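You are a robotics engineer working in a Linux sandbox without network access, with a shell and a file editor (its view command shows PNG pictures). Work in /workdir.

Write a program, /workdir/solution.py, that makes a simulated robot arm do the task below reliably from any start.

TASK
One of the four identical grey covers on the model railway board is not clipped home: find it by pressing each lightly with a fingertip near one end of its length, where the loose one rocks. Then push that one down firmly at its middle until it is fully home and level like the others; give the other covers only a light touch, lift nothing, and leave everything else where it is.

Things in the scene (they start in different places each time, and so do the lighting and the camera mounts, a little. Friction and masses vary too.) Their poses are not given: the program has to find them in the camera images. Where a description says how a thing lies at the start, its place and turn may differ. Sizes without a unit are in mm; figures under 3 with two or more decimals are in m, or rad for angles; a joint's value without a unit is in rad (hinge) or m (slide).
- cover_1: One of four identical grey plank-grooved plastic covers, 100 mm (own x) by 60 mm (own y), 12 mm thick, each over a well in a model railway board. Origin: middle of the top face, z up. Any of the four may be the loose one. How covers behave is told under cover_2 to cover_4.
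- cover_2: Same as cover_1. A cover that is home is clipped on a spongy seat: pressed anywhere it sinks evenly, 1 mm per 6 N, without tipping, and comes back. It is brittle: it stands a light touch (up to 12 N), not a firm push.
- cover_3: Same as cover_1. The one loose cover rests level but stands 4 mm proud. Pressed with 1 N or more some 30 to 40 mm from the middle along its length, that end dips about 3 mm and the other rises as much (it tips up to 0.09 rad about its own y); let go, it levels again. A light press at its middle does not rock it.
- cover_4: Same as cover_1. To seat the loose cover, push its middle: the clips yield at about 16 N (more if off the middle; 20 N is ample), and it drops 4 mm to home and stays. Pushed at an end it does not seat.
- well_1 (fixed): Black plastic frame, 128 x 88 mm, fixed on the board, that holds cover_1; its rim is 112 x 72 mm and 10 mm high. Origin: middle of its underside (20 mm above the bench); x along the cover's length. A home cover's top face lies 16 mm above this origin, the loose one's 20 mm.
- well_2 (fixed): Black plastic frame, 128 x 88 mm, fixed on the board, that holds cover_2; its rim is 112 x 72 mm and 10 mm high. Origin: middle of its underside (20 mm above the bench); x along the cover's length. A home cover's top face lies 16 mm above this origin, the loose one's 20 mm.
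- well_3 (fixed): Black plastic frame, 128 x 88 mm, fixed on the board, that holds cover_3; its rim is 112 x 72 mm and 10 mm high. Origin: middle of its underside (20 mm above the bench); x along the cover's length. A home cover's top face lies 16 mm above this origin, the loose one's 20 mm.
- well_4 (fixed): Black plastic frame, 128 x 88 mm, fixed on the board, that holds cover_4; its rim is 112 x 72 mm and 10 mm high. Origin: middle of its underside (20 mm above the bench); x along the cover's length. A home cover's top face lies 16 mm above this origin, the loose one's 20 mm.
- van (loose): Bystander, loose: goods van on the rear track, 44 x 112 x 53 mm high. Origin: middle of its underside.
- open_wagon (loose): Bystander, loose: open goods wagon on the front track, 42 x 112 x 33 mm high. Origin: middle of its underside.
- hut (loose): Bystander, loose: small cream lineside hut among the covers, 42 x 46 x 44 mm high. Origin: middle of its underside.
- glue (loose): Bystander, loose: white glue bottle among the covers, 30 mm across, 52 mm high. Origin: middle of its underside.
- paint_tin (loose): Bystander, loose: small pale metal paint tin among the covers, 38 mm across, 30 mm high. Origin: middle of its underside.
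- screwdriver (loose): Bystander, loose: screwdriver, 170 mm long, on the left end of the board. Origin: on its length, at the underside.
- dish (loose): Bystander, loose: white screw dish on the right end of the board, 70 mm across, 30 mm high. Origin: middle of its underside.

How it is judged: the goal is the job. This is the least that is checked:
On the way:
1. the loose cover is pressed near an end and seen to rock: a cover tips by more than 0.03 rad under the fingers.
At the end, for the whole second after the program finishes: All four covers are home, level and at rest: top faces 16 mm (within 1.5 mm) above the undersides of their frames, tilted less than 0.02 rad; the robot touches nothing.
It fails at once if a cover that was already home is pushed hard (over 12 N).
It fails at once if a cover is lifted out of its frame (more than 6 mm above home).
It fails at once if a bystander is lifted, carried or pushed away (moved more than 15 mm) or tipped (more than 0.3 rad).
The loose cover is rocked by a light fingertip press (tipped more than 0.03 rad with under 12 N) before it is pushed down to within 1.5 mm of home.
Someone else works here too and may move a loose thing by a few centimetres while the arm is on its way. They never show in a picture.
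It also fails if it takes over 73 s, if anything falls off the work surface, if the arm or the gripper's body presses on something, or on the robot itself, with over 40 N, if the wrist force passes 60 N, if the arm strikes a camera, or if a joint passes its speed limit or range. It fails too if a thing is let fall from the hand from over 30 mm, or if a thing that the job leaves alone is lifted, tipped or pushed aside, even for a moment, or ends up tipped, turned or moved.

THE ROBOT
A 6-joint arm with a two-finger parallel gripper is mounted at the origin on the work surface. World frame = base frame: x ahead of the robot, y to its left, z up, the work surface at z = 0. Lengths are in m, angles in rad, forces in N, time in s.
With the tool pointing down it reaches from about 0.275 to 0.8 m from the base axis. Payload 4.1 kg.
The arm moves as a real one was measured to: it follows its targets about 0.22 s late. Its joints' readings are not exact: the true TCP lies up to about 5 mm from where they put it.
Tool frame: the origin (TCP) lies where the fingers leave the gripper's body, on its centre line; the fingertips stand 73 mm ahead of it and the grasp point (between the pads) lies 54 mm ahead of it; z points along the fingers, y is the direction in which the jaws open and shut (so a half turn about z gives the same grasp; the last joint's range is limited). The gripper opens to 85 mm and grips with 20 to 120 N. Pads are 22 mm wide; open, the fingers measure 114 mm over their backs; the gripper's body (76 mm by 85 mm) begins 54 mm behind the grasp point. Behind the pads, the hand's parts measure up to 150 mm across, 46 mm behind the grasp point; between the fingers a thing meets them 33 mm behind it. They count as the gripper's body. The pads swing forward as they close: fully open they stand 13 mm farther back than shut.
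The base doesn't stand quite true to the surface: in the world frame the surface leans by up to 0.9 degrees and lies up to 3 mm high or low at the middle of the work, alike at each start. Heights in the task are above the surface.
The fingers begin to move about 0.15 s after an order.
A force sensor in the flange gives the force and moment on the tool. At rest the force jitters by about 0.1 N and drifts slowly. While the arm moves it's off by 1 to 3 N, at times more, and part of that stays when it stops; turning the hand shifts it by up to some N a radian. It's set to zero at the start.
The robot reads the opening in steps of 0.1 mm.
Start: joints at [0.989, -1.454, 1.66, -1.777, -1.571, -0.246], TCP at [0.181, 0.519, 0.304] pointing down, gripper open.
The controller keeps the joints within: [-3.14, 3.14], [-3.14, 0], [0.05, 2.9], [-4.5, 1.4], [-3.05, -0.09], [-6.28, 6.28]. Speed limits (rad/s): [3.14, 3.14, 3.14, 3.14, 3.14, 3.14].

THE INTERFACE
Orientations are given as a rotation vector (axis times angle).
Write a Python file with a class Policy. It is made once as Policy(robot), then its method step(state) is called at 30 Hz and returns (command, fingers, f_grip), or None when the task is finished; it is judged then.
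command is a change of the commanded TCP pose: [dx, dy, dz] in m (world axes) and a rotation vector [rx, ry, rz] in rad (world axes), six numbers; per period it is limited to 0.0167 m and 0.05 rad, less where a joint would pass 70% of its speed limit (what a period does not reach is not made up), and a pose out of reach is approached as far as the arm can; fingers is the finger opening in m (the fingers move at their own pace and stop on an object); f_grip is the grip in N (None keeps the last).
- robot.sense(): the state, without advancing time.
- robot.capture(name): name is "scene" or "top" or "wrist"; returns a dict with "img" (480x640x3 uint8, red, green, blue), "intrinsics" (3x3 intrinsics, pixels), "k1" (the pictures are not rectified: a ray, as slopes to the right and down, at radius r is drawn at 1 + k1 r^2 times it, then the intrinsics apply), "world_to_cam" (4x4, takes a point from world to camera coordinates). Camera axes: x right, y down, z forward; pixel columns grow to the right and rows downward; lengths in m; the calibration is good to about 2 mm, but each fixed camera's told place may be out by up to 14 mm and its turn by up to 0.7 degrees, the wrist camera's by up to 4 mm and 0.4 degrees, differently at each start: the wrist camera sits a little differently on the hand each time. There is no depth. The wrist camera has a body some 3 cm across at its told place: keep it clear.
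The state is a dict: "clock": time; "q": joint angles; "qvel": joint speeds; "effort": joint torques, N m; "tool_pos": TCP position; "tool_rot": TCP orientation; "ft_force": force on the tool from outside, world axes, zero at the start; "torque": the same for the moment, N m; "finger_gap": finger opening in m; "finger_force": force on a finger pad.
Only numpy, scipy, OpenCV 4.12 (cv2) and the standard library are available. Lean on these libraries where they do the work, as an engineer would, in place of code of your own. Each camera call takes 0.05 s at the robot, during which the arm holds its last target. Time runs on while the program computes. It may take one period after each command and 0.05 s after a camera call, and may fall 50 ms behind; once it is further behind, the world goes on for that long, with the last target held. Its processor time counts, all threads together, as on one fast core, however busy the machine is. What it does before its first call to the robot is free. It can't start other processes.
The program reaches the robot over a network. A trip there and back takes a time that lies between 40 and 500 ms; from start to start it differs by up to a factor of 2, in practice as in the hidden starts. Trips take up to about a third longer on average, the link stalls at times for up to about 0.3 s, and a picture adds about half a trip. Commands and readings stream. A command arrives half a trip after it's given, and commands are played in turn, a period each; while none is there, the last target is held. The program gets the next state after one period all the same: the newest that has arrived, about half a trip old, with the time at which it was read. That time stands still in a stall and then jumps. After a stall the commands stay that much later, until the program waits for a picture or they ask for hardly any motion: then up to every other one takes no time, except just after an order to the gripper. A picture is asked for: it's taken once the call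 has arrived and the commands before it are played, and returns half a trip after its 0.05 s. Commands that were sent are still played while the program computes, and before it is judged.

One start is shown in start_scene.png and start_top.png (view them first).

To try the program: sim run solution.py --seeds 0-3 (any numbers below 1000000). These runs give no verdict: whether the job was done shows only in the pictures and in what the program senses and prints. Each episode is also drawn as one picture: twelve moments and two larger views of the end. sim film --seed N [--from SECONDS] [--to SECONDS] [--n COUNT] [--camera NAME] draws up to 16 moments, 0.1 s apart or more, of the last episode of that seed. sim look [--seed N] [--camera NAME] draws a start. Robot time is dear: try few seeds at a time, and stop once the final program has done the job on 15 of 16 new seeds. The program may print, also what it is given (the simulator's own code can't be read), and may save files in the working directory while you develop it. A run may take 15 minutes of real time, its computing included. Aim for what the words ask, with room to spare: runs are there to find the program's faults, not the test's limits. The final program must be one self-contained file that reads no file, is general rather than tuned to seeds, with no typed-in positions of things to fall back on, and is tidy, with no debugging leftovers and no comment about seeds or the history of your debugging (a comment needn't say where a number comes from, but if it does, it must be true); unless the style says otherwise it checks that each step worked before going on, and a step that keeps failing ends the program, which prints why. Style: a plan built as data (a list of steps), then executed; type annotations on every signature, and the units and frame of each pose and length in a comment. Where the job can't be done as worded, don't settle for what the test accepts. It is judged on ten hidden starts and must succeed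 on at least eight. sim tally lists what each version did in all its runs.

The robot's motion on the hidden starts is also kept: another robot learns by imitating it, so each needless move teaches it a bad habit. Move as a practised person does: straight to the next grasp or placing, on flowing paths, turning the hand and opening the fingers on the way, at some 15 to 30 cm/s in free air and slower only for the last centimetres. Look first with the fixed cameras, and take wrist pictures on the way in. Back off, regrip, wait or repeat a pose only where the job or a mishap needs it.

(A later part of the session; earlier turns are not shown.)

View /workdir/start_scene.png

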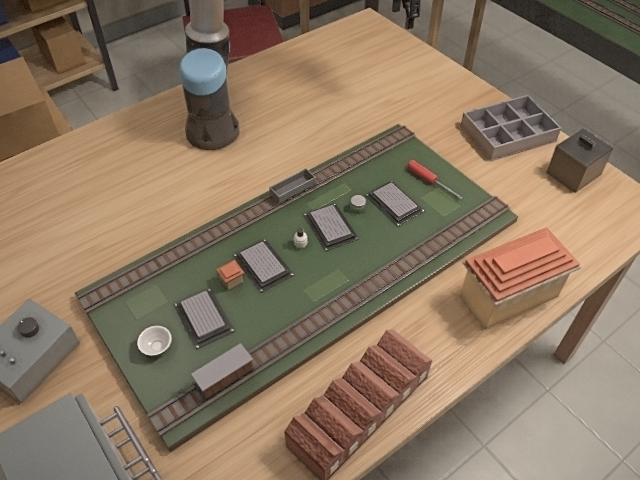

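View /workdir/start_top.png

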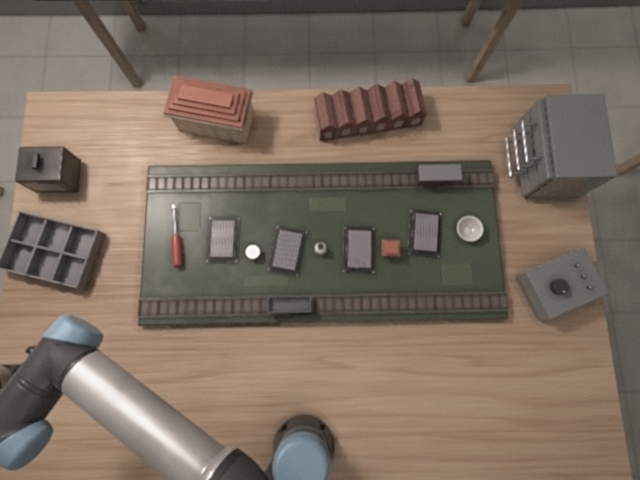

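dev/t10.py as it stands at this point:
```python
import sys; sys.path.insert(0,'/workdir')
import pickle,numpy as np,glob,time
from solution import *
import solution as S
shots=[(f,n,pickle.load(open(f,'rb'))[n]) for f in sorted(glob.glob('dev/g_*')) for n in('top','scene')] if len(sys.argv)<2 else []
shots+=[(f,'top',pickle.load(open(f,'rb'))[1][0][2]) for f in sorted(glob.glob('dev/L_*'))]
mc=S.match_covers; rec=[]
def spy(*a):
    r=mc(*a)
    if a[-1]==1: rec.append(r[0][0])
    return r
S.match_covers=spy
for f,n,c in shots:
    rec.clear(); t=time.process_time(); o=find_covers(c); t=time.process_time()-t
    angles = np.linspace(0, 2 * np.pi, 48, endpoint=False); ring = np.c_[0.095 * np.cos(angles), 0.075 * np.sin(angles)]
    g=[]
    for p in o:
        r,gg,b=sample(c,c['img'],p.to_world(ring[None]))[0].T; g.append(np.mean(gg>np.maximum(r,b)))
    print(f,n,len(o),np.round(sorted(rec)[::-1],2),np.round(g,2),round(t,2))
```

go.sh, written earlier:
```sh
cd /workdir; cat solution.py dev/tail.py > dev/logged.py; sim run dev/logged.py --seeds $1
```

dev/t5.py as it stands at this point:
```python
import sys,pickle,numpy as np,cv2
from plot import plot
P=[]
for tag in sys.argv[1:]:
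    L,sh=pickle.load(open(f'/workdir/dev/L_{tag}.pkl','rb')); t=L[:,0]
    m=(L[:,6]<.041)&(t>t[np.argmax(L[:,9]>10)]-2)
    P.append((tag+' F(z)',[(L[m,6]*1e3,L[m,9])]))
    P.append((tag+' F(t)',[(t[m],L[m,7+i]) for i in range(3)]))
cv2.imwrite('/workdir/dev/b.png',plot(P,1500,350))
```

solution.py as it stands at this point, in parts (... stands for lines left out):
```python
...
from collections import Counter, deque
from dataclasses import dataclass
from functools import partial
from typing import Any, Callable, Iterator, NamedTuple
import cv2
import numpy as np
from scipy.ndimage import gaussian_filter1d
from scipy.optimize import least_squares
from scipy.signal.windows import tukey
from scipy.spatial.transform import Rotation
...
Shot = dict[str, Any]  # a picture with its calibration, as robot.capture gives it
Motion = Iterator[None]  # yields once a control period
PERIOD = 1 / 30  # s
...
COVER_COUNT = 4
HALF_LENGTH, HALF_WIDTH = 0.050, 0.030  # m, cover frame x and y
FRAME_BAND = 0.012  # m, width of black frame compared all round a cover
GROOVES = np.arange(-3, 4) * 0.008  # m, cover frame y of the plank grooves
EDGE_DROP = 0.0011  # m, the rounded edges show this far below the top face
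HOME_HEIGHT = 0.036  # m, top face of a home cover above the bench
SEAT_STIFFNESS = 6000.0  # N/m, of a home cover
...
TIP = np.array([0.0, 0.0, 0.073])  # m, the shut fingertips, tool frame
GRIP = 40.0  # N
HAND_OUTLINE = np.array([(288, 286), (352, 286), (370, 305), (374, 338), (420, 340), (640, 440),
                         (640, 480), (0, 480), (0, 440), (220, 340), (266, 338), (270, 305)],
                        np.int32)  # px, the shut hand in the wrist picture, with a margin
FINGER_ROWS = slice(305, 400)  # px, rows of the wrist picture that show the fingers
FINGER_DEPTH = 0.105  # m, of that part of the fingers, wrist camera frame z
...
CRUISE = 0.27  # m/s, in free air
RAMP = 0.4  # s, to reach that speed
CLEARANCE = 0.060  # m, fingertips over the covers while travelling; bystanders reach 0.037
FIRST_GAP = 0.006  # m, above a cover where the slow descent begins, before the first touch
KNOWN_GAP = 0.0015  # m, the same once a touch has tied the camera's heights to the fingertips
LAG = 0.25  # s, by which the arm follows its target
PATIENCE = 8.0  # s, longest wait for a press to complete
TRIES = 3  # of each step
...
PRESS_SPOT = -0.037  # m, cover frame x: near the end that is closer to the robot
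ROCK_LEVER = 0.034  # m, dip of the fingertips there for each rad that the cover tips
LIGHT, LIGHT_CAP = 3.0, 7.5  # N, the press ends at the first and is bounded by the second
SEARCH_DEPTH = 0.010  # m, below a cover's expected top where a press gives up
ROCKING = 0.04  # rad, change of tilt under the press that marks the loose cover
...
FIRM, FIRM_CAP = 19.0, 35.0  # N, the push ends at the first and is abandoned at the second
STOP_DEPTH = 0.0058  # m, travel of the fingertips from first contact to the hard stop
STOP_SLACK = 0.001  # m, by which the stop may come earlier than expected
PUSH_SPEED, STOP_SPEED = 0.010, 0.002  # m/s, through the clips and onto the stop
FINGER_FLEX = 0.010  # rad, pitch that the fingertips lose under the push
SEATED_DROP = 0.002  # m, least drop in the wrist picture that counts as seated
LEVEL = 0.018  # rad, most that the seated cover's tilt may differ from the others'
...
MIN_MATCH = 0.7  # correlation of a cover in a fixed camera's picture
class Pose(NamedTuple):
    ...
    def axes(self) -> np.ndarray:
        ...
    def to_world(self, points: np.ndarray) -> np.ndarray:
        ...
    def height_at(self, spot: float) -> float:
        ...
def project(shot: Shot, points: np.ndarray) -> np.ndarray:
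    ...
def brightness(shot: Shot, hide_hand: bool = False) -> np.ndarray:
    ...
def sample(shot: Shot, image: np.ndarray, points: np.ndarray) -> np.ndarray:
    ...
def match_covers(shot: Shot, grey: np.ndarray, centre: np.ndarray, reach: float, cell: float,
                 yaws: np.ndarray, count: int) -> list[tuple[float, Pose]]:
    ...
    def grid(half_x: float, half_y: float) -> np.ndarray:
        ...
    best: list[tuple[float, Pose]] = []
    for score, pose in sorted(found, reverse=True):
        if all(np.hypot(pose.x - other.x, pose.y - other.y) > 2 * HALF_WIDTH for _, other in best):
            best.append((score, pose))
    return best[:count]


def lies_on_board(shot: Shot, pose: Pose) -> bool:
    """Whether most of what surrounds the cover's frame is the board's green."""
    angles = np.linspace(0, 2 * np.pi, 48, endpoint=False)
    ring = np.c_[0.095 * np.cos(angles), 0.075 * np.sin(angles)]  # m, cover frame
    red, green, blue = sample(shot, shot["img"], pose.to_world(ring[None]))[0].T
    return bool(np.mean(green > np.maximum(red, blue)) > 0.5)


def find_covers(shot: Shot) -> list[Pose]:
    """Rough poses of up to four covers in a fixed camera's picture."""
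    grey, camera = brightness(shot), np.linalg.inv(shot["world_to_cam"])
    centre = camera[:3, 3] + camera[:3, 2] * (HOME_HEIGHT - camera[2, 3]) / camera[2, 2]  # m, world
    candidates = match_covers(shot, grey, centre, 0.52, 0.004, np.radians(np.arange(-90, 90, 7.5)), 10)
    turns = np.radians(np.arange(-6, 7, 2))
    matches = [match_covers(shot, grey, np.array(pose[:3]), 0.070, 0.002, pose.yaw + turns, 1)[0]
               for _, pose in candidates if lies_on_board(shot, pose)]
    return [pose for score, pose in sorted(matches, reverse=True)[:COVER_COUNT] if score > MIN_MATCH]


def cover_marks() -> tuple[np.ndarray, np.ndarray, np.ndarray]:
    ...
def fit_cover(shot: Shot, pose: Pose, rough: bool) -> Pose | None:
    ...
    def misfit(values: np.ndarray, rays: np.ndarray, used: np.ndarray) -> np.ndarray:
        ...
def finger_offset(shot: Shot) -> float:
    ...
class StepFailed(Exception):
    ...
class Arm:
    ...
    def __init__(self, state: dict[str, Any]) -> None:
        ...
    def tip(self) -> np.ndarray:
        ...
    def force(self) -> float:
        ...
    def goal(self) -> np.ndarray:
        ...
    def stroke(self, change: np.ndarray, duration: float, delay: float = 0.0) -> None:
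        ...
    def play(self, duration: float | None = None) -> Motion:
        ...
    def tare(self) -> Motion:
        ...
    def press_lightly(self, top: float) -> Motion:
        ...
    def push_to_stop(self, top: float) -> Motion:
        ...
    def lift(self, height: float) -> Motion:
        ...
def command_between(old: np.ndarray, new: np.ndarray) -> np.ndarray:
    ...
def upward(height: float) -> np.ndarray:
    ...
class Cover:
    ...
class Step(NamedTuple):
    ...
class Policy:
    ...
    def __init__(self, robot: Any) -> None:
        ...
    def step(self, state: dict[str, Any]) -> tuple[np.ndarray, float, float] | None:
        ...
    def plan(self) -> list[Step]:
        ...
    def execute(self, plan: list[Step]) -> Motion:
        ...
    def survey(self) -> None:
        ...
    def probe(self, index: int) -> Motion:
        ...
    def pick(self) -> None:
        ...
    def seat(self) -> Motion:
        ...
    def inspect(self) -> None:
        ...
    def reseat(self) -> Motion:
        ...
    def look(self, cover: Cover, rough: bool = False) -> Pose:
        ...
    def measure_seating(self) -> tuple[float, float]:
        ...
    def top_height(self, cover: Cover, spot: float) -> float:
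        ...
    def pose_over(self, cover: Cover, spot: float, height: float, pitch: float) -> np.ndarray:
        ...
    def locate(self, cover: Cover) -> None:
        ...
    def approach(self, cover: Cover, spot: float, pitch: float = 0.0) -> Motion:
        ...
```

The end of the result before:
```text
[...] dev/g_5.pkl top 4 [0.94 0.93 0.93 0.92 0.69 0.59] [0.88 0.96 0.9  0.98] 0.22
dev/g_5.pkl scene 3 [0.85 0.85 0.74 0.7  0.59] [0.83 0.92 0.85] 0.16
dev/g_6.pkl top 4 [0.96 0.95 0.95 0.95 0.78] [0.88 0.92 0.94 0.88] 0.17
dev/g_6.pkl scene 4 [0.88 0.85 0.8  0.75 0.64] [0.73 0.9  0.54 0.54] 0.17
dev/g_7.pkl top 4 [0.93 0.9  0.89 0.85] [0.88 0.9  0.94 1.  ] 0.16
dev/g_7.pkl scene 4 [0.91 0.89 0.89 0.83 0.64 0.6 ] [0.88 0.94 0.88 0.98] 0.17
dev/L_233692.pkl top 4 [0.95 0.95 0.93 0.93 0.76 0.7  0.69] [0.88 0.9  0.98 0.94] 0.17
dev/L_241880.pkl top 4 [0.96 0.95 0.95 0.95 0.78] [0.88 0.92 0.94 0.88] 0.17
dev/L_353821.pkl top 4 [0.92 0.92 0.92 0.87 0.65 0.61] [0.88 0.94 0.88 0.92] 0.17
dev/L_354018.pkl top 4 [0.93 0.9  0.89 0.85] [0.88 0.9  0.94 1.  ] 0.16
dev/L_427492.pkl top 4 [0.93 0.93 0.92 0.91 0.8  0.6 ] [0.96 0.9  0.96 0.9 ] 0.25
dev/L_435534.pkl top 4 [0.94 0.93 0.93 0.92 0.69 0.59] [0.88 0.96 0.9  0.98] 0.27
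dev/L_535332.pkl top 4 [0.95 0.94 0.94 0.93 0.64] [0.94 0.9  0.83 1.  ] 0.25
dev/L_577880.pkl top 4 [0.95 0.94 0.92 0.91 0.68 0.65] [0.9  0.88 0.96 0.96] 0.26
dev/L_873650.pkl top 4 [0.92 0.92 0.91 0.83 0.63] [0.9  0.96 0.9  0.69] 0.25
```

```bash
cd /workdir; cat > dev/t11.py <<'E'
import sys; sys.path.insert(0,'/workdir')
import pickle,numpy as np,glob,time
from solution import *
import solution as S
shots=[pickle.load(open(f,'rb'))['top'] for f in sorted(glob.glob('dev/g_*'))]+[pickle.load(open('dev/L_233692.pkl','rb'))[1][0][2]]
mc=S.match_covers; rec=[]
def spy(*a):
    r=mc(*a)
    if a[-1]==1: rec.append(r[0])
    return r
S.match_covers=spy; rows=[]
for c in shots:
    rec.clear(); find_covers(c); row=[]
    for s,p in (sorted(rec,reverse=True)+rec)[2:6]:
        G=np.moveaxis(np.mgrid[-70:70,-100:100],0,-1)[...,::-1]*.001
        im=sample(c,c['img'],p.to_world(G)).copy(); cv2.putText(im,'%.2f'%s,(2,14),0,.5,(255,255,0)); row.append(im)
    rows.append(np.vstack(row))
cv2.imwrite('dev/a.png',np.hstack(rows)[...,::-1])
E
python3 dev/t11.py
```

View /workdir/dev/a.png

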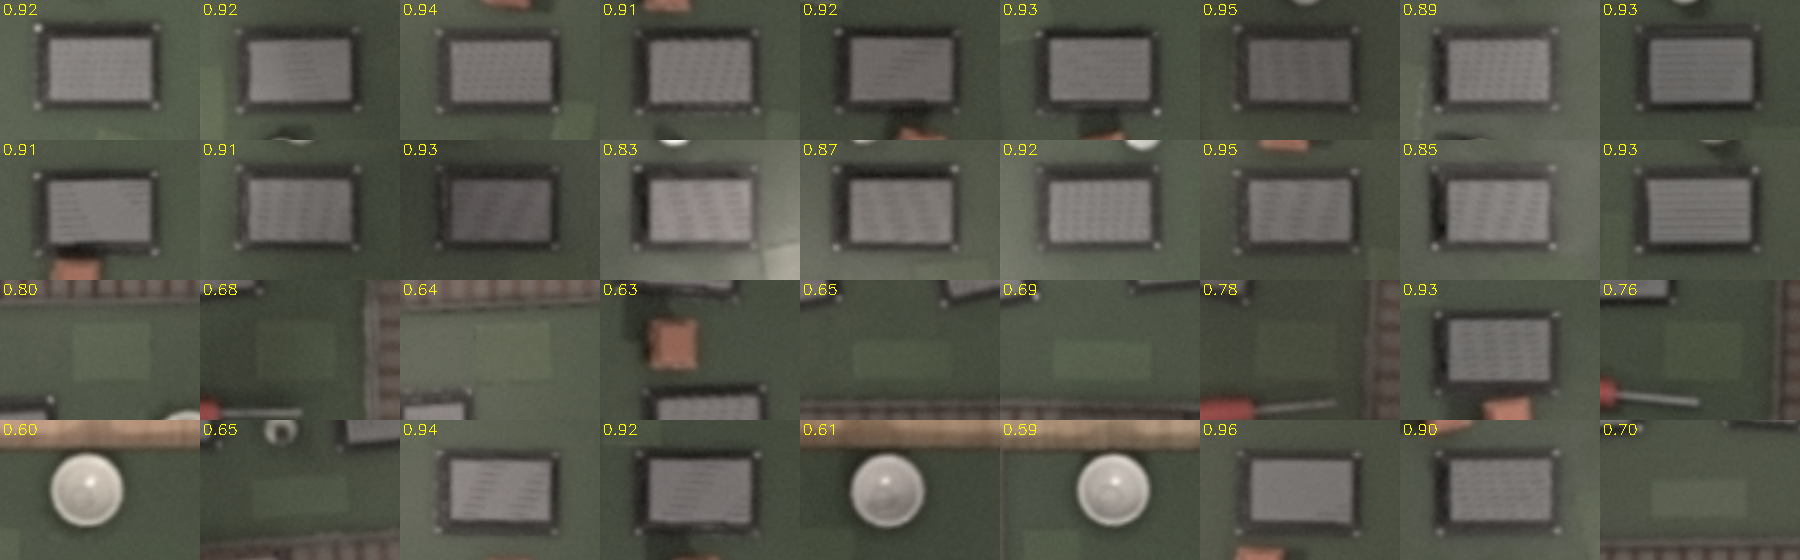

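```bash
cd /workdir; python3 - <<'E'
s=open('solution.py').read()
a=s.index("def lies_on_board"); b=s.index("def find_covers")
s=s[:a]+'''def is_grey_on_green(shot: Shot, pose: Pose) -> bool:
    """Whether a match lies on the green board, and its own face is less green than the board."""
    angles = np.linspace(0, 2 * np.pi, 48, endpoint=False)
    radii = np.array([[(0.035, 0.020)], [(0.095, 0.075)]])  # m, cover frame: on the face, around the frame
    rings = radii * np.c_[np.cos(angles), np.sin(angles)]
    colours = sample(shot, shot["img"], pose.to_world(rings)).astype(float)
    face, around = colours[..., 1] - colours[..., ::2].max(axis=-1)  # green over red and blue
    return bool(np.mean(around > 0) > 0.25 and np.median(face) < np.median(around))


'''+s[b:]
s=s.replace("lies_on_board","is_grey_on_green")
open('solution.py','w').write(s)
E
python3 dev/t10.py | head -17; cat solution.py
```

```text
dev/g_0.pkl top 4 [0.93 0.93 0.92 0.91 0.6 ] [0.96 0.9  0.96 0.9 ] 0.28
dev/g_0.pkl scene 3 [0.88 0.81 0.74 0.63 0.57] [0.9  0.88 0.56] 0.28
dev/g_1.pkl top 4 [0.95 0.94 0.92 0.91] [0.9  0.88 0.96 0.96] 0.27
dev/g_1.pkl scene 1 [0.8  0.67 0.62] [0.79] 0.26
dev/g_2.pkl top 4 [0.95 0.94 0.94 0.93] [0.94 0.9  0.83 1.  ] 0.25
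dev/g_2.pkl scene 4 [0.87 0.85 0.85 0.8  0.63] [0.94 1.   0.85 0.71] 0.17
dev/g_3.pkl top 4 [0.92 0.92 0.91 0.83 0.63] [0.9  0.96 0.9  0.69] 0.17
dev/g_3.pkl scene 4 [0.9  0.88 0.88 0.86 0.64 0.64 0.52] [0.92 0.94 0.88 0.96] 0.18
dev/g_4.pkl top 4 [0.92 0.92 0.92 0.87 0.61] [0.88 0.94 0.88 0.92] 0.17
dev/g_4.pkl scene 4 [0.9  0.88 0.86 0.78 0.64 0.6 ] [0.9  0.85 0.96 0.94] 0.17
dev/g_5.pkl top 4 [0.94 0.93 0.93 0.92 0.59] [0.88 0.96 0.9  0.98] 0.17
dev/g_5.pkl scene 3 [0.85 0.85 0.74 0.7  0.59 0.59] [0.83 0.92 0.85] 0.17
dev/g_6.pkl top 4 [0.96 0.95 0.95 0.95] [0.88 0.92 0.94 0.88] 0.16
dev/g_6.pkl scene 4 [0.88 0.85 0.8  0.76 0.64] [0.73 0.9  0.54 0.31] 0.16
dev/g_7.pkl top 4 [0.93 0.9  0.89 0.85] [0.88 0.9  0.94 1.  ] 0.16
dev/g_7.pkl scene 4 [0.91 0.89 0.89 0.83 0.64 0.6 ] [0.88 0.94 0.88 0.98] 0.18
dev/L_233692.pkl top 4 [0.95 0.95 0.93 0.93] [0.88 0.9  0.98 0.94] 0.16
"""Find the loose cover on the model railway board by touch, and push it home.

The top camera finds the four covers. The shut fingers press each lightly near one end; wrist
pictures on the way in and under the press show whether it tips. The one that rocked is then
pushed home at its middle and checked.

Units are m, rad, N and s. Positions are in the world frame unless a comment says otherwise.
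The cover frame has its origin in the middle of the top face, x along the length and z up.
"""
from collections import Counter, deque
from dataclasses import dataclass
from functools import partial
from typing import Any, Callable, Iterator, NamedTuple

import cv2
import numpy as np
from scipy.ndimage import gaussian_filter1d
from scipy.optimize import least_squares
from scipy.signal.windows import tukey
from scipy.spatial.transform import Rotation

cv2.setNumThreads(1)

Shot = dict[str, Any]  # a picture with its calibration, as robot.capture gives it
Motion = Iterator[None]  # yields once a control period

PERIOD = 1 / 30  # s

# Covers
COVER_COUNT = 4
HALF_LENGTH, HALF_WIDTH = 0.050, 0.030  # m, cover frame x and y
FRAME_BAND = 0.012  # m, width of black frame compared all round a cover
GROOVES = np.arange(-3, 4) * 0.008  # m, cover frame y of the plank grooves
EDGE_DROP = 0.0011  # m, the rounded edges show this far below the top face
HOME_HEIGHT = 0.036  # m, top face of a home cover above the bench
SEAT_STIFFNESS = 6000.0  # N/m, of a home cover

# Hand
TIP = np.array([0.0, 0.0, 0.073])  # m, the shut fingertips, tool frame
GRIP = 40.0  # N
HAND_OUTLINE = np.array([(288, 286), (352, 286), (370, 305), (374, 338), (420, 340), (640, 440),
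                         (640, 480), (0, 480), (0, 440), (220, 340), (266, 338), (270, 305)],
                        np.int32)  # px, the shut hand in the wrist picture, with a margin
FINGER_ROWS = slice(305, 400)  # px, rows of the wrist picture that show the fingers
FINGER_DEPTH = 0.105  # m, of that part of the fingers, wrist camera frame z

# Motion
CRUISE = 0.27  # m/s, in free air
RAMP = 0.4  # s, to reach that speed
CLEARANCE = 0.060  # m, fingertips over the covers while travelling; bystanders reach 0.037
FIRST_GAP = 0.006  # m, above a cover where the slow descent begins, before the first touch
KNOWN_GAP = 0.0015  # m, the same once a touch has tied the camera's heights to the fingertips
LAG = 0.25  # s, by which the arm follows its target
PATIENCE = 8.0  # s, longest wait for a press to complete
TRIES = 3  # of each step

# The light press
PRESS_SPOT = -0.037  # m, cover frame x: near the end that is closer to the robot
ROCK_LEVER = 0.034  # m, dip of the fingertips there for each rad that the cover tips
LIGHT, LIGHT_CAP = 3.0, 7.5  # N, the press ends at the first and is bounded by the second
SEARCH_DEPTH = 0.010  # m, below a cover's expected top where a press gives up
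ROCKING = 0.04  # rad, change of tilt under the press that marks the loose cover

# The firm push. The clips slide at 16 N until the cover meets a hard stop; on release its seat
# springs back and leaves it about 0.0028 m lower than before.
FIRM, FIRM_CAP = 19.0, 35.0  # N, the push ends at the first and is abandoned at the second
STOP_DEPTH = 0.0058  # m, travel of the fingertips from first contact to the hard stop
STOP_SLACK = 0.001  # m, by which the stop may come earlier than expected
PUSH_SPEED, STOP_SPEED = 0.010, 0.002  # m/s, through the clips and onto the stop
FINGER_FLEX = 0.010  # rad, pitch that the fingertips lose under the push
SEATED_DROP = 0.002  # m, least drop in the wrist picture that counts as seated
LEVEL = 0.018  # rad, most that the seated cover's tilt may differ from the others'

# Vision
MIN_MATCH = 0.7  # correlation of a cover in a fixed camera's picture


class Pose(NamedTuple):
    """A cover's top face: middle (m, world), yaw about world z and tilt about its own y (rad)."""
    x: float
    y: float
    z: float
    yaw: float
    tilt: float = 0.0

    def axes(self) -> np.ndarray:
        """Rotation matrix from the cover frame to the world."""
        return Rotation.from_euler("ZY", [self.yaw, self.tilt]).as_matrix()

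    def to_world(self, points: np.ndarray) -> np.ndarray:
        """Points of the top face (m, cover frame x and y) as world points (m)."""
        return points @ self.axes()[:, :2].T + self[:3]

    def height_at(self, spot: float) -> float:
        """World z (m) of the top face at `spot` (m, cover frame x)."""
        return self.z - spot * np.sin(self.tilt)


# ---------------------------------------------------------------- vision

def project(shot: Shot, points: np.ndarray) -> np.ndarray:
    """Pixel columns and rows of world points (m)."""
    to_cam, intrinsics = shot["world_to_cam"], shot["intrinsics"]
    seen = points @ to_cam[:3, :3].T + to_cam[:3, 3]
    slopes = seen[..., :2] / seen[..., 2:]
    slopes *= 1 + shot["k1"] * (slopes[..., :1] ** 2 + slopes[..., 1:] ** 2)
    return (slopes * intrinsics.diagonal()[:2] + intrinsics[:2, 2]).astype(np.float32)


def brightness(shot: Shot, hide_hand: bool = False) -> np.ndarray:
    """The picture in grey levels; NaN where the hand is, if that is to be hidden."""
    grey = cv2.cvtColor(shot["img"], cv2.COLOR_RGB2GRAY).astype(np.float32)
    return cv2.fillPoly(grey, [HAND_OUTLINE], np.nan) if hide_hand else grey


def sample(shot: Shot, image: np.ndarray, points: np.ndarray) -> np.ndarray:
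    """An image's values at a 2-D array of world points (m); grey levels are NaN outside it."""
    return cv2.remap(image, project(shot, points), None, cv2.INTER_LINEAR, borderValue=np.nan)


def match_covers(shot: Shot, grey: np.ndarray, centre: np.ndarray, reach: float, cell: float,
                 yaws: np.ndarray, count: int) -> list[tuple[float, Pose]]:
    """The best matches of a pale cover in a black frame, as (correlation, pose), best first.

    Searches the level plane within `reach` (m) of `centre` (m, world) on a grid of pitch `cell`
    (m), at each of `yaws` (rad, about world z).
    """
    def grid(half_x: float, half_y: float) -> np.ndarray:
        """Grid points (m, cover frame) out to the given half sizes (m)."""
        nx, ny = round(half_x / cell), round(half_y / cell)
        return np.moveaxis(np.mgrid[-nx:nx + 1, -ny:ny + 1], 0, -1) * cell

    patch = grid(HALF_LENGTH + FRAME_BAND, HALF_WIDTH + FRAME_BAND)
    outside = (np.abs(patch) - (HALF_LENGTH, HALF_WIDTH)).max(axis=-1)
    template = np.clip(0.5 - outside / cell, 0, 1).astype(np.float32)
    area = grid(reach, reach)
    found = []
    for yaw in yaws:
        points = Pose(*centre, yaw).to_world(area)
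        view = np.log(sample(shot, grey, points) + 10)
        view[np.isnan(view)] = np.nanmean(view)
        scores = cv2.matchTemplate(view, template, cv2.TM_CCOEFF_NORMED)
        for _ in range(count):
            _, score, _, (col, row) = cv2.minMaxLoc(scores)
            found.append((score, Pose(*points[row + len(patch) // 2, col + patch.shape[1] // 2], yaw)))
            cv2.circle(scores, (col, row), round(2 * HALF_WIDTH / cell), -1.0, cv2.FILLED)
    best: list[tuple[float, Pose]] = []
    for score, pose in sorted(found, reverse=True):
        if all(np.hypot(pose.x - other.x, pose.y - other.y) > 2 * HALF_WIDTH for _, other in best):
            best.append((score, pose))
    return best[:count]


def is_grey_on_green(shot: Shot, pose: Pose) -> bool:
    """Whether a match lies on the green board, and its own face is less green than the board."""
    angles = np.linspace(0, 2 * np.pi, 48, endpoint=False)
    radii = np.array([[(0.035, 0.020)], [(0.095, 0.075)]])  # m, cover frame: on the face, around the frame
    rings = radii * np.c_[np.cos(angles), np.sin(angles)]
    colours = sample(shot, shot["img"], pose.to_world(rings)).astype(float)
    face, around = colours[..., 1] - colours[..., ::2].max(axis=-1)  # green over red and blue
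    return bool(np.mean(around > 0) > 0.25 and np.median(face) < np.median(around))


def find_covers(shot: Shot) -> list[Pose]:
    """Rough poses of up to four covers in a fixed camera's picture."""
    grey, camera = brightness(shot), np.linalg.inv(shot["world_to_cam"])
    centre = camera[:3, 3] + camera[:3, 2] * (HOME_HEIGHT - camera[2, 3]) / camera[2, 2]  # m, world
    candidates = match_covers(shot, grey, centre, 0.52, 0.004, np.radians(np.arange(-90, 90, 7.5)), 10)
    turns = np.radians(np.arange(-6, 7, 2))
    matches = [match_covers(shot, grey, np.array(pose[:3]), 0.070, 0.002, pose.yaw + turns, 1)[0]
               for _, pose in candidates if is_grey_on_green(shot, pose)]
    return [pose for score, pose in sorted(matches, reverse=True)[:COVER_COUNT] if score > MIN_MATCH]


def cover_marks() -> tuple[np.ndarray, np.ndarray, np.ndarray]:
    """Points on a cover's edges and grooves (m, cover frame), their normals, and which are grooves.

    The long edge at +y is left out: the wrist camera sees the cover's pale side wall beside it.
    """
    along, across = np.linspace(-0.043, 0.043, 20), np.linspace(-0.027, 0.027, 28)
    marks = [(side * HALF_LENGTH, y, side, 0, 0) for side in (-1, 1) for y in across]
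    marks += [(x, -HALF_WIDTH, 0, -1, 0) for x in along]
    marks += [(x, y, 0, 1, 1) for y in GROOVES for x in along]
    table = np.array(marks)
    return table[:, :2], table[:, 2:4], table[:, 4] > 0


def fit_cover(shot: Shot, pose: Pose, rough: bool) -> Pose | None:
    """A cover's pose from its edges and grooves in a wrist picture; None if they don't fit.

    `pose` is the first guess: good to some 0.04 m if `rough`, otherwise to a few mm.
    """
    grey = brightness(shot, hide_hand=True)
    if rough:
        yaws = pose.yaw + np.radians(np.arange(-8, 9, 2))
        _, pose = match_covers(shot, grey, np.array(pose[:3]), 0.104, 0.002, yaws, 1)[0]
    eye = np.linalg.inv(shot["world_to_cam"])[:3, 3]  # m, world
    marks, normals, is_groove = cover_marks()
    drops = np.where(is_groove, 0.0, EDGE_DROP)[:, None]  # m, below the top face
    pitch = 0.0002  # m, between samples across a mark

    def misfit(values: np.ndarray, rays: np.ndarray, used: np.ndarray) -> np.ndarray:
        """How far (m, on the top face) each ray passes from its mark, for a trial pose."""
        axes = Pose(*values).axes()
        origin, heading = (eye - values[:3]) @ axes, rays @ axes
        hits = origin[:2] - heading[:, :2] * (origin[2] + drops[used]) / heading[:, 2:]
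        return ((hits - marks[used]) * normals[used]).sum(axis=1)

    for span in (0.004, 0.0024, 0.0016):  # m, searched on either side of each mark
        offsets = np.arange(-span, span + pitch / 2, pitch)
        points = pose.to_world(marks[:, None] + offsets[:, None] * normals[:, None])
        points[..., 2] -= drops
        profiles = sample(shot, grey, points)
        used = np.isfinite(profiles).all(axis=1)
        if used.sum() < 50:
            return None
        profiles, points = profiles[used] - profiles[used].mean(axis=1, keepdims=True), points[used]
        response = np.where(is_groove[used, None], gaussian_filter1d(profiles, 2, order=2),
                            -gaussian_filter1d(profiles, 2, order=1))
        weights = np.maximum(response - 0.7 * response.max(axis=1, keepdims=True), 0) + 1e-9
        rays = (points * weights[..., None]).sum(axis=1) / weights.sum(axis=1, keepdims=True) - eye
        fit = least_squares(misfit, pose, args=(rays, used), loss="soft_l1", f_scale=0.0002,
                            x_scale=(1, 1, 1, 20, 60), max_nfev=12)
        pose = Pose(*fit.x)
    fits = np.abs(fit.fun) < 0.0005
    end_seen = fits[normals[used, 0] != 0].sum() >= 12
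    plausible = abs(pose.z - HOME_HEIGHT) < 0.025 and abs(pose.tilt) < 0.15
    return pose if fits.mean() > 0.7 and end_seen and plausible else None


def finger_offset(shot: Shot) -> float:
    """How far (m, wrist camera frame x) the shut fingers appear from the camera's told centre line.

    The fingers' middle is the column about which their picture is mirror-symmetric.
    """
    intrinsics = shot["intrinsics"]
    middle, half, slack = round(intrinsics[0, 2]), 170, 48  # px
    edges = np.tanh(cv2.Sobel(np.log(brightness(shot) + 10), -1, 1, 0))
    edges = (edges * np.isnan(brightness(shot, hide_hand=True)))[FINGER_ROWS]
    mirrored = -edges[:, middle + half:middle - half - 1:-1]
    strip = edges[:, middle - half - slack:middle + half + slack + 1]
    shift = cv2.matchTemplate(strip, mirrored, cv2.TM_CCORR).argmax() - slack
    return float((middle + shift / 2 - intrinsics[0, 2]) / intrinsics[0, 0] * FINGER_DEPTH)


# ---------------------------------------------------------------- arm

class StepFailed(Exception):
    """A step of the plan did not work; the message says why."""


class Arm:
    """The hand, pointing down with shut fingers.

    Its poses are arrays [x, y, z, yaw, pitch]: the fingertips (m, world), the heading of the tool's
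    x axis about world z (rad) and the lean from straight down about that axis (rad). Free-air
    moves are smooth strokes that may overlap and add up.
    """

    def __init__(self, state: dict[str, Any]) -> None:
        self.state = state
        heading = Rotation.from_rotvec(state["tool_rot"]).as_matrix()[:, 0]
        self.target = np.r_[self.tip, np.arctan2(heading[1], heading[0]), 0.0]  # commanded pose
        self.queue = np.zeros((0, 5))  # changes of the target, one for each period to come
        self.force_zero = 0.0  # N, world z, reading with nothing touched

    @property
    def tip(self) -> np.ndarray:
        """Measured place of the fingertips (m, world)."""
        return self.state["tool_pos"] + Rotation.from_rotvec(self.state["tool_rot"]).apply(TIP)

    @property
    def force(self) -> float:
        """Upward force on the fingertips (N)."""
        return float(self.state["ft_force"][2] - self.force_zero)

    @property
    def goal(self) -> np.ndarray:
        """The pose in which the queued strokes end."""
        return self.target + self.queue.sum(axis=0)

    def stroke(self, change: np.ndarray, duration: float, delay: float = 0.0) -> None:
        """Queue a smooth change of pose that starts after `delay` (s) and takes `duration` (s)."""
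        first, count = round(delay / PERIOD), round(duration / PERIOD)
        shares = tukey(count + 2, min(1.0, 2 * RAMP / duration))[1:-1]
        self.queue = np.pad(self.queue, ((0, max(0, first + count - len(self.queue))), (0, 0)))
        self.queue[first:first + count] += np.outer(shares / shares.sum(), change)

    def play(self, duration: float | None = None) -> Motion:
        """Follow the queued strokes for `duration` (s), or to their end."""
        for _ in range(len(self.queue) if duration is None else round(duration / PERIOD)):
            self.target = self.target + self.queue[:1].sum(axis=0)
            self.queue = self.queue[1:]
            yield

    def tare(self) -> Motion:
        """Let the arm all but catch up with its target, and zero the force reading meanwhile."""
        readings = [self.state["ft_force"][2]]
        while self.tip[2] - self.target[2] > LIGHT_CAP / SEAT_STIFFNESS:
            if len(readings) * PERIOD > PATIENCE:
                raise StepFailed("the hand was held up above the cover")
            yield
            readings.append(self.state["ft_force"][2])
        self.force_zero = float(np.median(readings[-6:]))

    def press_lightly(self, top: float) -> Motion:
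        """Descend until the fingertips press lightly on a face expected at `top` (m, world z).

        The target never leads the newest reading by more than would load a home cover to
        LIGHT_CAP, so that bound holds however late the reading is.
        """
        yield from self.tare()
        held = 0
        for _ in range(round(PATIENCE / PERIOD)):
            lowest = self.tip[2] - (LIGHT_CAP - max(self.force, 0.0)) / SEAT_STIFFNESS  # m, world z
            self.target = self.target + upward(min(lowest - self.target[2], 0.0))
            yield
            held = held + 1 if self.force > LIGHT else 0
            if held == 2:
                return
            if self.tip[2] < top - SEARCH_DEPTH:
                break
        raise StepFailed("the fingertips met nothing")

    def push_to_stop(self, top: float) -> Motion:
        """Push a cover whose face is at `top` (m, world z) through its clips onto its hard stop."""
        yield from self.tare()
        stop, clock = top - STOP_DEPTH, None  # m, world z; s
        for _ in range(round(PATIENCE / PERIOD)):
            if self.state["clock"] != clock:  # no advance while the readings are stalled
                clock = self.state["clock"]
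                speed = PUSH_SPEED if self.target[2] > stop else STOP_SPEED
                self.target = self.target + upward(-speed * PERIOD)
            yield
            if self.force > FIRM and self.tip[2] < stop + STOP_SLACK:
                return
            if self.force > FIRM_CAP or self.tip[2] < top - SEARCH_DEPTH:
                break
        raise StepFailed(f"the push ended {(top - self.tip[2]) * 1000:.1f} mm down at {self.force:.0f} N")

    def lift(self, height: float) -> Motion:
        """Drop what is queued and go straight up to `height` (m, world z)."""
        self.queue = self.queue[:0]
        self.stroke(upward(max(height - self.target[2], 0.0)), 0.5)
        yield from self.play(0.5 + LAG)


def command_between(old: np.ndarray, new: np.ndarray) -> np.ndarray:
    """The change of TCP pose (m and rotation vector in rad, world axes) between two hand poses."""
    before, after = (Rotation.from_euler("ZX", [pose[3], np.pi + pose[4]]) for pose in (old, new))
    shift = (new[:3] - after.apply(TIP)) - (old[:3] - before.apply(TIP))
    return np.r_[shift, (after * before.inv()).as_rotvec()]


def upward(height: float) -> np.ndarray:
    """A change of hand pose by `height` (m) along world z."""
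    return np.array([0.0, 0.0, height, 0.0, 0.0])


# ---------------------------------------------------------------- the job

@dataclass
class Cover:
    """What is known about one cover."""
    name: str
    pose: Pose  # at rest and before any seating
    seen: bool = False  # whether the pose comes from the wrist camera
    rock: float = 0.0  # rad, how far its pressed end tipped down under the light press


class Step(NamedTuple):
    """One line of the plan. An action that does not move the arm returns None."""
    name: str
    action: Callable[[], Motion | None]
    redo: tuple["Step", ...] = ()  # done first when this step has to be tried again


class Policy:
    """Runs the plan, one command each period."""

    def __init__(self, robot: Any) -> None:
        self.robot = robot
        self.arm = Arm(robot.sense())
        self.covers: list[Cover] = []
        self.loose: Cover | None = None
        self.pushed = False  # whether the loose cover has had its firm push
        self.finger_offsets: list[float] = []  # m, finger_offset of each wrist picture
        self.touch_offsets: list[float] = []  # m, world z of each top face as felt, less as seen
        self.job = self.execute(self.plan())

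    def step(self, state: dict[str, Any]) -> tuple[np.ndarray, float, float] | None:
        """The next command, with the fingers shut, or None when the job has ended."""
        self.arm.state = state
        before = self.arm.target
        try:
            next(self.job)
        except StopIteration:
            return None
        return command_between(before, self.arm.target), 0.0, GRIP

    def plan(self) -> list[Step]:
        """The job as a list of steps."""
        presses = [Step(f"press cover {index + 1} near its end", partial(self.probe, index))
                   for index in range(COVER_COUNT)]
        return [
            Step("find the covers", self.survey),
            *presses,
            Step("pick the cover that rocked", self.pick, redo=tuple(presses)),
            Step("push it home", self.seat),
            Step("check that it is home and level", self.inspect,
                 redo=(Step("push it again if it stands proud", self.reseat),)),
        ]

    def execute(self, plan: list[Step]) -> Motion:
        """Do the steps in turn. After a failure back off and try again; give up if it persists."""
        todo, failures = deque(plan), Counter()
        while todo:
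            step = todo[0]
            try:
                yield from step.action() or ()
                todo.popleft()
            except StepFailed as why:
                failures[step.name] += 1
                print(f"Could not {step.name}: {why}.")
                yield from self.arm.lift(HOME_HEIGHT + CLEARANCE)
                if failures[step.name] == TRIES:
                    print(f"Giving up after {TRIES} tries.")
                    return
                todo.extendleft(reversed(step.redo))
        print("Done.")

    # Steps

    def survey(self) -> None:
        """Find the covers with a fixed camera, and number them from the hand's side."""
        for camera in ("top", "scene"):
            poses = find_covers(self.robot.capture(camera))
            if len(poses) == COVER_COUNT:
                poses.sort(key=lambda pose: np.linalg.norm(pose[:2] - self.arm.target[:2]))
                self.covers = [Cover(f"cover {n}", pose) for n, pose in enumerate(poses, 1)]
                return
        raise StepFailed("neither fixed camera shows all four")

    def probe(self, index: int) -> Motion:
        """Press a cover lightly near its end and see how far it tips."""
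        cover = self.covers[index]
        yield from self.approach(cover, PRESS_SPOT)
        yield from self.arm.press_lightly(self.top_height(cover, PRESS_SPOT))
        cover.rock = cover.pose.tilt - self.look(cover).tilt
        dip = self.arm.force / SEAT_STIFFNESS + (cover.rock > ROCKING) * cover.rock * ROCK_LEVER  # m
        self.touch_offsets.append(self.arm.tip[2] + dip - cover.pose.height_at(PRESS_SPOT))
        print(f"{cover.name} tips {cover.rock:+.3f} rad under a light press.")

    def pick(self) -> None:
        """Take as loose the one cover that rocked."""
        rocked = [cover for cover in self.covers if cover.rock > ROCKING]
        if len(rocked) != 1:
            raise StepFailed(f"{len(rocked)} of them rocked")
        self.loose = rocked[0]

    def seat(self) -> Motion:
        """Push the loose cover's middle as far as it goes, fingertips flat on it, then lift off."""
        yield from self.approach(self.loose, 0.0, pitch=self.loose.pose.tilt + FINGER_FLEX)
        top = self.top_height(self.loose, 0.0)
        self.pushed = True
        yield from self.arm.push_to_stop(top)
        yield from self.arm.lift(top + CLEARANCE)

    def inspect(self) -> None:
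        """Check in a wrist picture that the pushed cover stays down, as level as the others."""
        drop, tilt = self.measure_seating()
        verdict = f"{self.loose.name} is down {drop * 1000:.1f} mm and {tilt:+.3f} rad off level"
        if drop < SEATED_DROP or abs(tilt) > LEVEL:
            raise StepFailed(verdict)
        print(f"{verdict}.")

    def reseat(self) -> Motion:
        """Push once more, unless the cover is already down and so no longer stands a firm push."""
        if self.measure_seating()[0] < SEATED_DROP:
            yield from self.seat()

    # Parts of steps

    def look(self, cover: Cover, rough: bool = False) -> Pose:
        """The cover's pose in a new wrist picture; `rough` if it may lie cm from its known pose."""
        shot = self.robot.capture("wrist")
        self.finger_offsets.append(finger_offset(shot))
        pose = fit_cover(shot, cover.pose, rough)
        if pose is None:
            raise StepFailed(f"the wrist camera can't make out {cover.name}")
        return pose

    def measure_seating(self) -> tuple[float, float]:
        """How far the loose cover has dropped (m), and its tilt less the other covers' (rad)."""
        pose = self.look(self.loose)
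        level = np.median([cover.pose.tilt for cover in self.covers if cover is not self.loose])
        return self.loose.pose.z - pose.z, pose.tilt - level

    def top_height(self, cover: Cover, spot: float) -> float:
        """World z (m) at which the fingertips should meet the cover at `spot` (m, cover frame x)."""
        return cover.pose.height_at(spot) + np.median(self.touch_offsets or [0.0])

    def pose_over(self, cover: Cover, spot: float, height: float, pitch: float) -> np.ndarray:
        """The hand pose `height` (m) over `spot` (m, cover frame x) at `pitch` (rad).

        The jaws lie along the cover's length, which keeps the hand narrow towards the bystanders.
        """
        offset = np.median(self.finger_offsets or [0.0])  # m, cover frame x
        x, y, _ = cover.pose.to_world(np.array([spot - offset, 0.0]))
        z = self.top_height(cover, spot) + height
        return np.array([x, y, z, cover.pose.yaw + np.pi / 2, pitch])

    def locate(self, cover: Cover) -> None:
        """Place a cover by the wrist camera, and shift those it has not yet seen by as much."""
        pose = self.look(cover, rough=not cover.seen)
        dx, dy, dz = np.subtract(pose[:3], cover.pose[:3])  # m, world
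        cover.pose, cover.seen = pose, True
        for other in self.covers:
            if not other.seen:
                x, y, z, yaw, _ = other.pose
                other.pose = Pose(x + dx, y + dy, z + dz, yaw)

    def approach(self, cover: Cover, spot: float, pitch: float = 0.0) -> Motion:
        """Arc over the bystanders to just above `spot` (m, cover frame x), at `pitch` (rad).

        A wrist picture taken as the hand starts down corrects the rest of the move.
        """
        arm = self.arm
        gap = KNOWN_GAP if self.touch_offsets else FIRST_GAP  # m
        change = self.pose_over(cover, spot, CLEARANCE, pitch) - arm.goal
        rise = upward(max(change[2], 0.0))
        travel = np.linalg.norm((change - rise)[:3]) / CRUISE + RAMP  # s
        delay = 0.13 if rise.any() else 0.0  # s, to leave the cover before moving sideways
        arm.stroke(rise, 0.5)
        arm.stroke(change - rise, travel, delay)
        arm.stroke(upward(gap - CLEARANCE), 0.8, delay + travel - 0.3)
        yield from arm.play(delay + travel)
        if not self.pushed:
            self.locate(cover)
        arm.stroke(self.pose_over(cover, spot, gap, pitch) - arm.goal, 0.5)
        yield from arm.play()
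```

```bash
cd /workdir; python3 - <<'E'
s=open('solution.py').read()
def rep(a,b):
    global s
    assert a in s,a
    s=s.replace(a,b)
rep("fingertips over the covers while travelling; bystanders reach 0.037\n","fingertips over the covers between them; the bystanders there reach 0.036\nSKIM = 0.018  # m, the same when moving along one cover\n")
a=s.index("        return [\n            Step(\"find"); b=s.index("    def execute(")
s=s[:a]+'''        push = Step("push it home", self.seat)
        return [
            Step("find the covers", self.survey),
            *presses,
            Step("pick the cover that rocked", self.pick, redo=tuple(presses)),
            push,
            Step("check that it is down and level", self.inspect, redo=(push,)),
        ]

'''+s[b:]
a=s.index("    def reseat("); b=s.index("    # Parts of steps")
s=s[:a]+s[b:]
rep('''        yield from self.approach(self.loose, 0.0, pitch=self.loose.pose.tilt + FINGER_FLEX)
''','''        if self.pushed and self.measure_seating()[0] >= SEATED_DROP:
            return  # an earlier push has seated it, and it is not to be pushed again
        yield from self.approach(self.loose, 0.0, self.loose.pose.tilt + FINGER_FLEX, look=False)
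''')
rep("yield from self.approach(cover, PRESS_SPOT)","yield from self.approach(cover, PRESS_SPOT, 0.0, look=True)")
s=s[:s.index("    def approach(")]+'''    def approach(self, cover: Cover, spot: float, pitch: float, look: bool) -> Motion:
        """Arc over the bystanders to just above `spot` (m, cover frame x), at `pitch` (rad).

        With `look`, a wrist picture taken as the hand starts down corrects the rest of the move.
        """
        arm = self.arm
        gap = KNOWN_GAP if self.touch_offsets else FIRST_GAP  # m, over the cover at the end
        over_it = cover.seen and np.linalg.norm(arm.target[:2] - cover.pose[:2]) < HALF_LENGTH
        height, descent = (SKIM, 0.5) if over_it else (CLEARANCE, 0.8)  # m, over the cover; s
        change = self.pose_over(cover, spot, height, pitch) - arm.goal
        rise = upward(max(change[2], 0.0))
        travel = np.linalg.norm((change - rise)[:3]) / CRUISE + RAMP  # s
        delay = 0.13 if rise.any() else 0.0  # s, to leave the cover before moving sideways
        arm.stroke(rise, 0.5)
        arm.stroke(change - rise, travel, delay)
        arm.stroke(upward(gap - height), descent, delay + travel - 0.3)
        if look:
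            yield from arm.play(delay + travel)
            self.locate(cover)
            arm.stroke(self.pose_over(cover, spot, gap, pitch) - arm.goal, 0.5)
        yield from arm.play()
'''
rep('''    pitch = 0.0002  # m, between samples''','''    spacing = 0.0002  # m, between samples''')
rep("span + pitch / 2, pitch)","span + spacing / 2, spacing)")
rep("grid of pitch `cell`","grid of spacing `cell`")
rep("  # m, cover frame: on the face, around the frame","  # m, cover frame: face and board")
rep("if it may lie cm from its known pose","if its known pose may be far off")
rep('''    def execute(self, plan: list[Step]) -> Motion:''','''    def execute(self, plan: list[Step]) -> Motion:''')
open('solution.py','w').write(s)
E
cat > dev/sum.py <<'E'
import sys,pickle,numpy as np
for tag in sys.argv[1:]:
    L,sh=pickle.load(open(f'/workdir/dev/L_{tag}.pkl','rb')); F=L[:,9]-L[:,13]; z=L[:,6]*1e3; t=L[:,0]
    i=np.argmax(F>10); pre=slice(0,i-15)
    a=i
    while F[a]>2: a-=1
    b=i+np.argmax(F[i:]>14); k=np.polyfit(F[a+1:b],z[a+1:b],1)
    j=i+np.argmax(F[i:]>18.5); pl=np.median(F[b:j]); zs=z[j]+(F[j]-pl)/57
    air=z>48
    print(tag,'light peak Fz %.1f |F| %.1f  air |F| %.1f  plateau %.1f push peak %.1f slide %.2f'%(L[pre,9].max(),np.linalg.norm(L[pre,7:10],axis=1).max(),np.linalg.norm(L[air,7:10],axis=1).max(),pl,F.max(),np.polyval(k,8)-(pl-8)/5.3-zs))
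E
bash dev/go.sh 100-105 | tee dev/out.txt | grep -v drawn; python3 dev/sum.py $(awk '/^    log/{print $2}' dev/out.txt)
```

```text
seed 100: ran (23.95 s, 0.11 s of it while the program computed)
  peaks (forces smoothed over 0.04 s; joint_speed as a share of its limit): {'wrist_N': 25.08, 'joint_speed': 0.27}
  printed:
    cover 1 tips -0.005 rad under a light press.
    cover 2 tips -0.003 rad under a light press.
    Could not press cover 3 near its end: the wrist camera can't make out cover 3.
    cover 3 tips -0.007 rad under a light press.
    Could not press cover 4 near its end: the wrist camera can't make out cover 4.
    cover 4 tips +0.082 rad under a light press.
    Could not check that it is down and level: cover 4 is down 2.0 mm and -0.010 rad off level.
    cover 4 is down 2.2 mm and -0.006 rad off level.
    Done.
    log 848065
    off [1.3 0.5 1.5 1.2] fing [-0.6 -0.6 -0.6 -0.6 -0.6 -0.6 -0.6 -0.6 -0.6 -0.6 -0.6 -0.6 -0.6]
seed 101: ran (23.42 s, 0.13 s of it while the program computed)
  peaks (forces smoothed over 0.04 s; joint_speed as a share of its limit): {'wrist_N': 24.95, 'joint_speed': 0.2}
  printed:
    cover 1 tips +0.005 rad under a light press.
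    cover 2 tips -0.002 rad under a light press.
    cover 3 tips +0.080 rad under a light press.
    cover 4 tips -0.007 rad under a light press.
    Could not check that it is down and level: cover 3 is down 2.8 mm and -0.023 rad off level.
    Could not check that it is down and level: cover 3 is down 2.9 mm and -0.022 rad off level.
    Could not check that it is down and level: cover 3 is down 2.9 mm and -0.022 rad off level.
    Giving up after 3 tries.
    log 788585
    off [-0.6  0.   0.3  0.4] fing [-0.  -0.  -0.  -0.  -0.  -0.  -0.  -0.  -0.   0.1  0.1 -0.  -0. ]
seed 102: ran (22.81 s, 0.09 s of it while the program computed)
  peaks (forces smoothed over 0.04 s; joint_speed as a share of its limit): {'wrist_N': 26.23, 'joint_speed': 0.22}
  printed:
    cover 1 tips -0.000 rad under a light press.
    cover 2 tips +0.001 rad under a light press.
    cover 3 tips -0.001 rad under a light press.
    cover 4 tips +0.090 rad under a light press.
    Could not check that it is down and level: cover 4 is down 3.4 mm and -0.035 rad off level.
    Could not check that it is down and level: cover 4 is down 3.8 mm and -0.023 rad off level.
    Could not check that it is down and level: cover 4 is down 3.8 mm and -0.023 rad off level.
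    Giving up after 3 tries.
    log 279728
    off [4.4 4.6 4.7 5.3] fing [-0.7 -0.7 -0.6 -0.7 -0.7 -0.7 -0.7 -0.8 -0.7 -0.8 -0.8 -0.8 -0.7]
seed 103: ran (22.08 s, 0.09 s of it while the program computed)
  peaks (forces smoothed over 0.04 s; joint_speed as a share of its limit): {'wrist_N': 25.39, 'joint_speed': 0.28}
  printed:
    cover 1 tips +0.006 rad under a light press.
    cover 2 tips +0.093 rad under a light press.
    cover 3 tips -0.001 rad under a light press.
    cover 4 tips -0.002 rad under a light press.
    cover 2 is down 3.2 mm and -0.010 rad off level.
    Done.
    log 808897
    off [0.5 1.1 1.2 1.2] fing [1.6 1.6 1.6 1.5 1.5 1.5 1.5 1.6 1.6]
seed 104: ran (22.05 s, 0.12 s of it while the program computed)
  peaks (forces smoothed over 0.04 s; joint_speed as a share of its limit): {'wrist_N': 27.86, 'joint_speed': 0.24}
  printed:
    cover 1 tips -0.001 rad under a light press.
    cover 2 tips -0.003 rad under a light press.
    cover 3 tips +0.089 rad under a light press.
    cover 4 tips -0.002 rad under a light press.
    cover 3 is down 3.7 mm and -0.016 rad off level.
    Done.
    log 314302
    off [ 0.  -0.2 -0.2 -0.2] fing [-1.2 -1.2 -1.1 -1.2 -1.1 -1.2 -1.2 -1.2 -1.2]
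seed 105: ran (20.98 s)
  peaks (forces smoothed over 0.04 s; joint_speed as a share of its limit): {'wrist_N': 26.57, 'joint_speed': 0.24}
  printed:
    cover 1 tips -0.000 rad under a light press.
    cover 2 tips -0.001 rad under a light press.
    cover 3 tips +0.086 rad under a light press.
    cover 4 tips -0.005 rad under a light press.
    cover 3 is down 2.6 mm and +0.002 rad off level.
    Done.
    log 522415
    off [0.4 0.7 0.6 0.8] fing [3.2 3.2 3.2 3.2 3.1 3.2 3.2 3.2 3.2]
6 run
848065 light peak Fz 5.6 |F| 6.1  air |F| 2.8  plateau 15.8 push peak 23.1 slide 2.74
788585 light peak Fz 5.7 |F| 6.8  air |F| 3.6  plateau 15.8 push peak 22.5 slide 2.49
279728 light peak Fz 5.4 |F| 5.9  air |F| 2.5  plateau 15.6 push peak 22.9 slide 2.73
808897 light peak Fz 5.6 |F| 6.5  air |F| 2.8  plateau 15.8 push peak 23.4 slide 2.80
314302 light peak Fz 5.7 |F| 6.3  air |F| 3.0  plateau 15.5 push peak 25.6 slide 2.76
522415 light peak Fz 5.6 |F| 7.1  air |F| 3.7  plateau 16.1 push peak 25.0 slide 2.77
```

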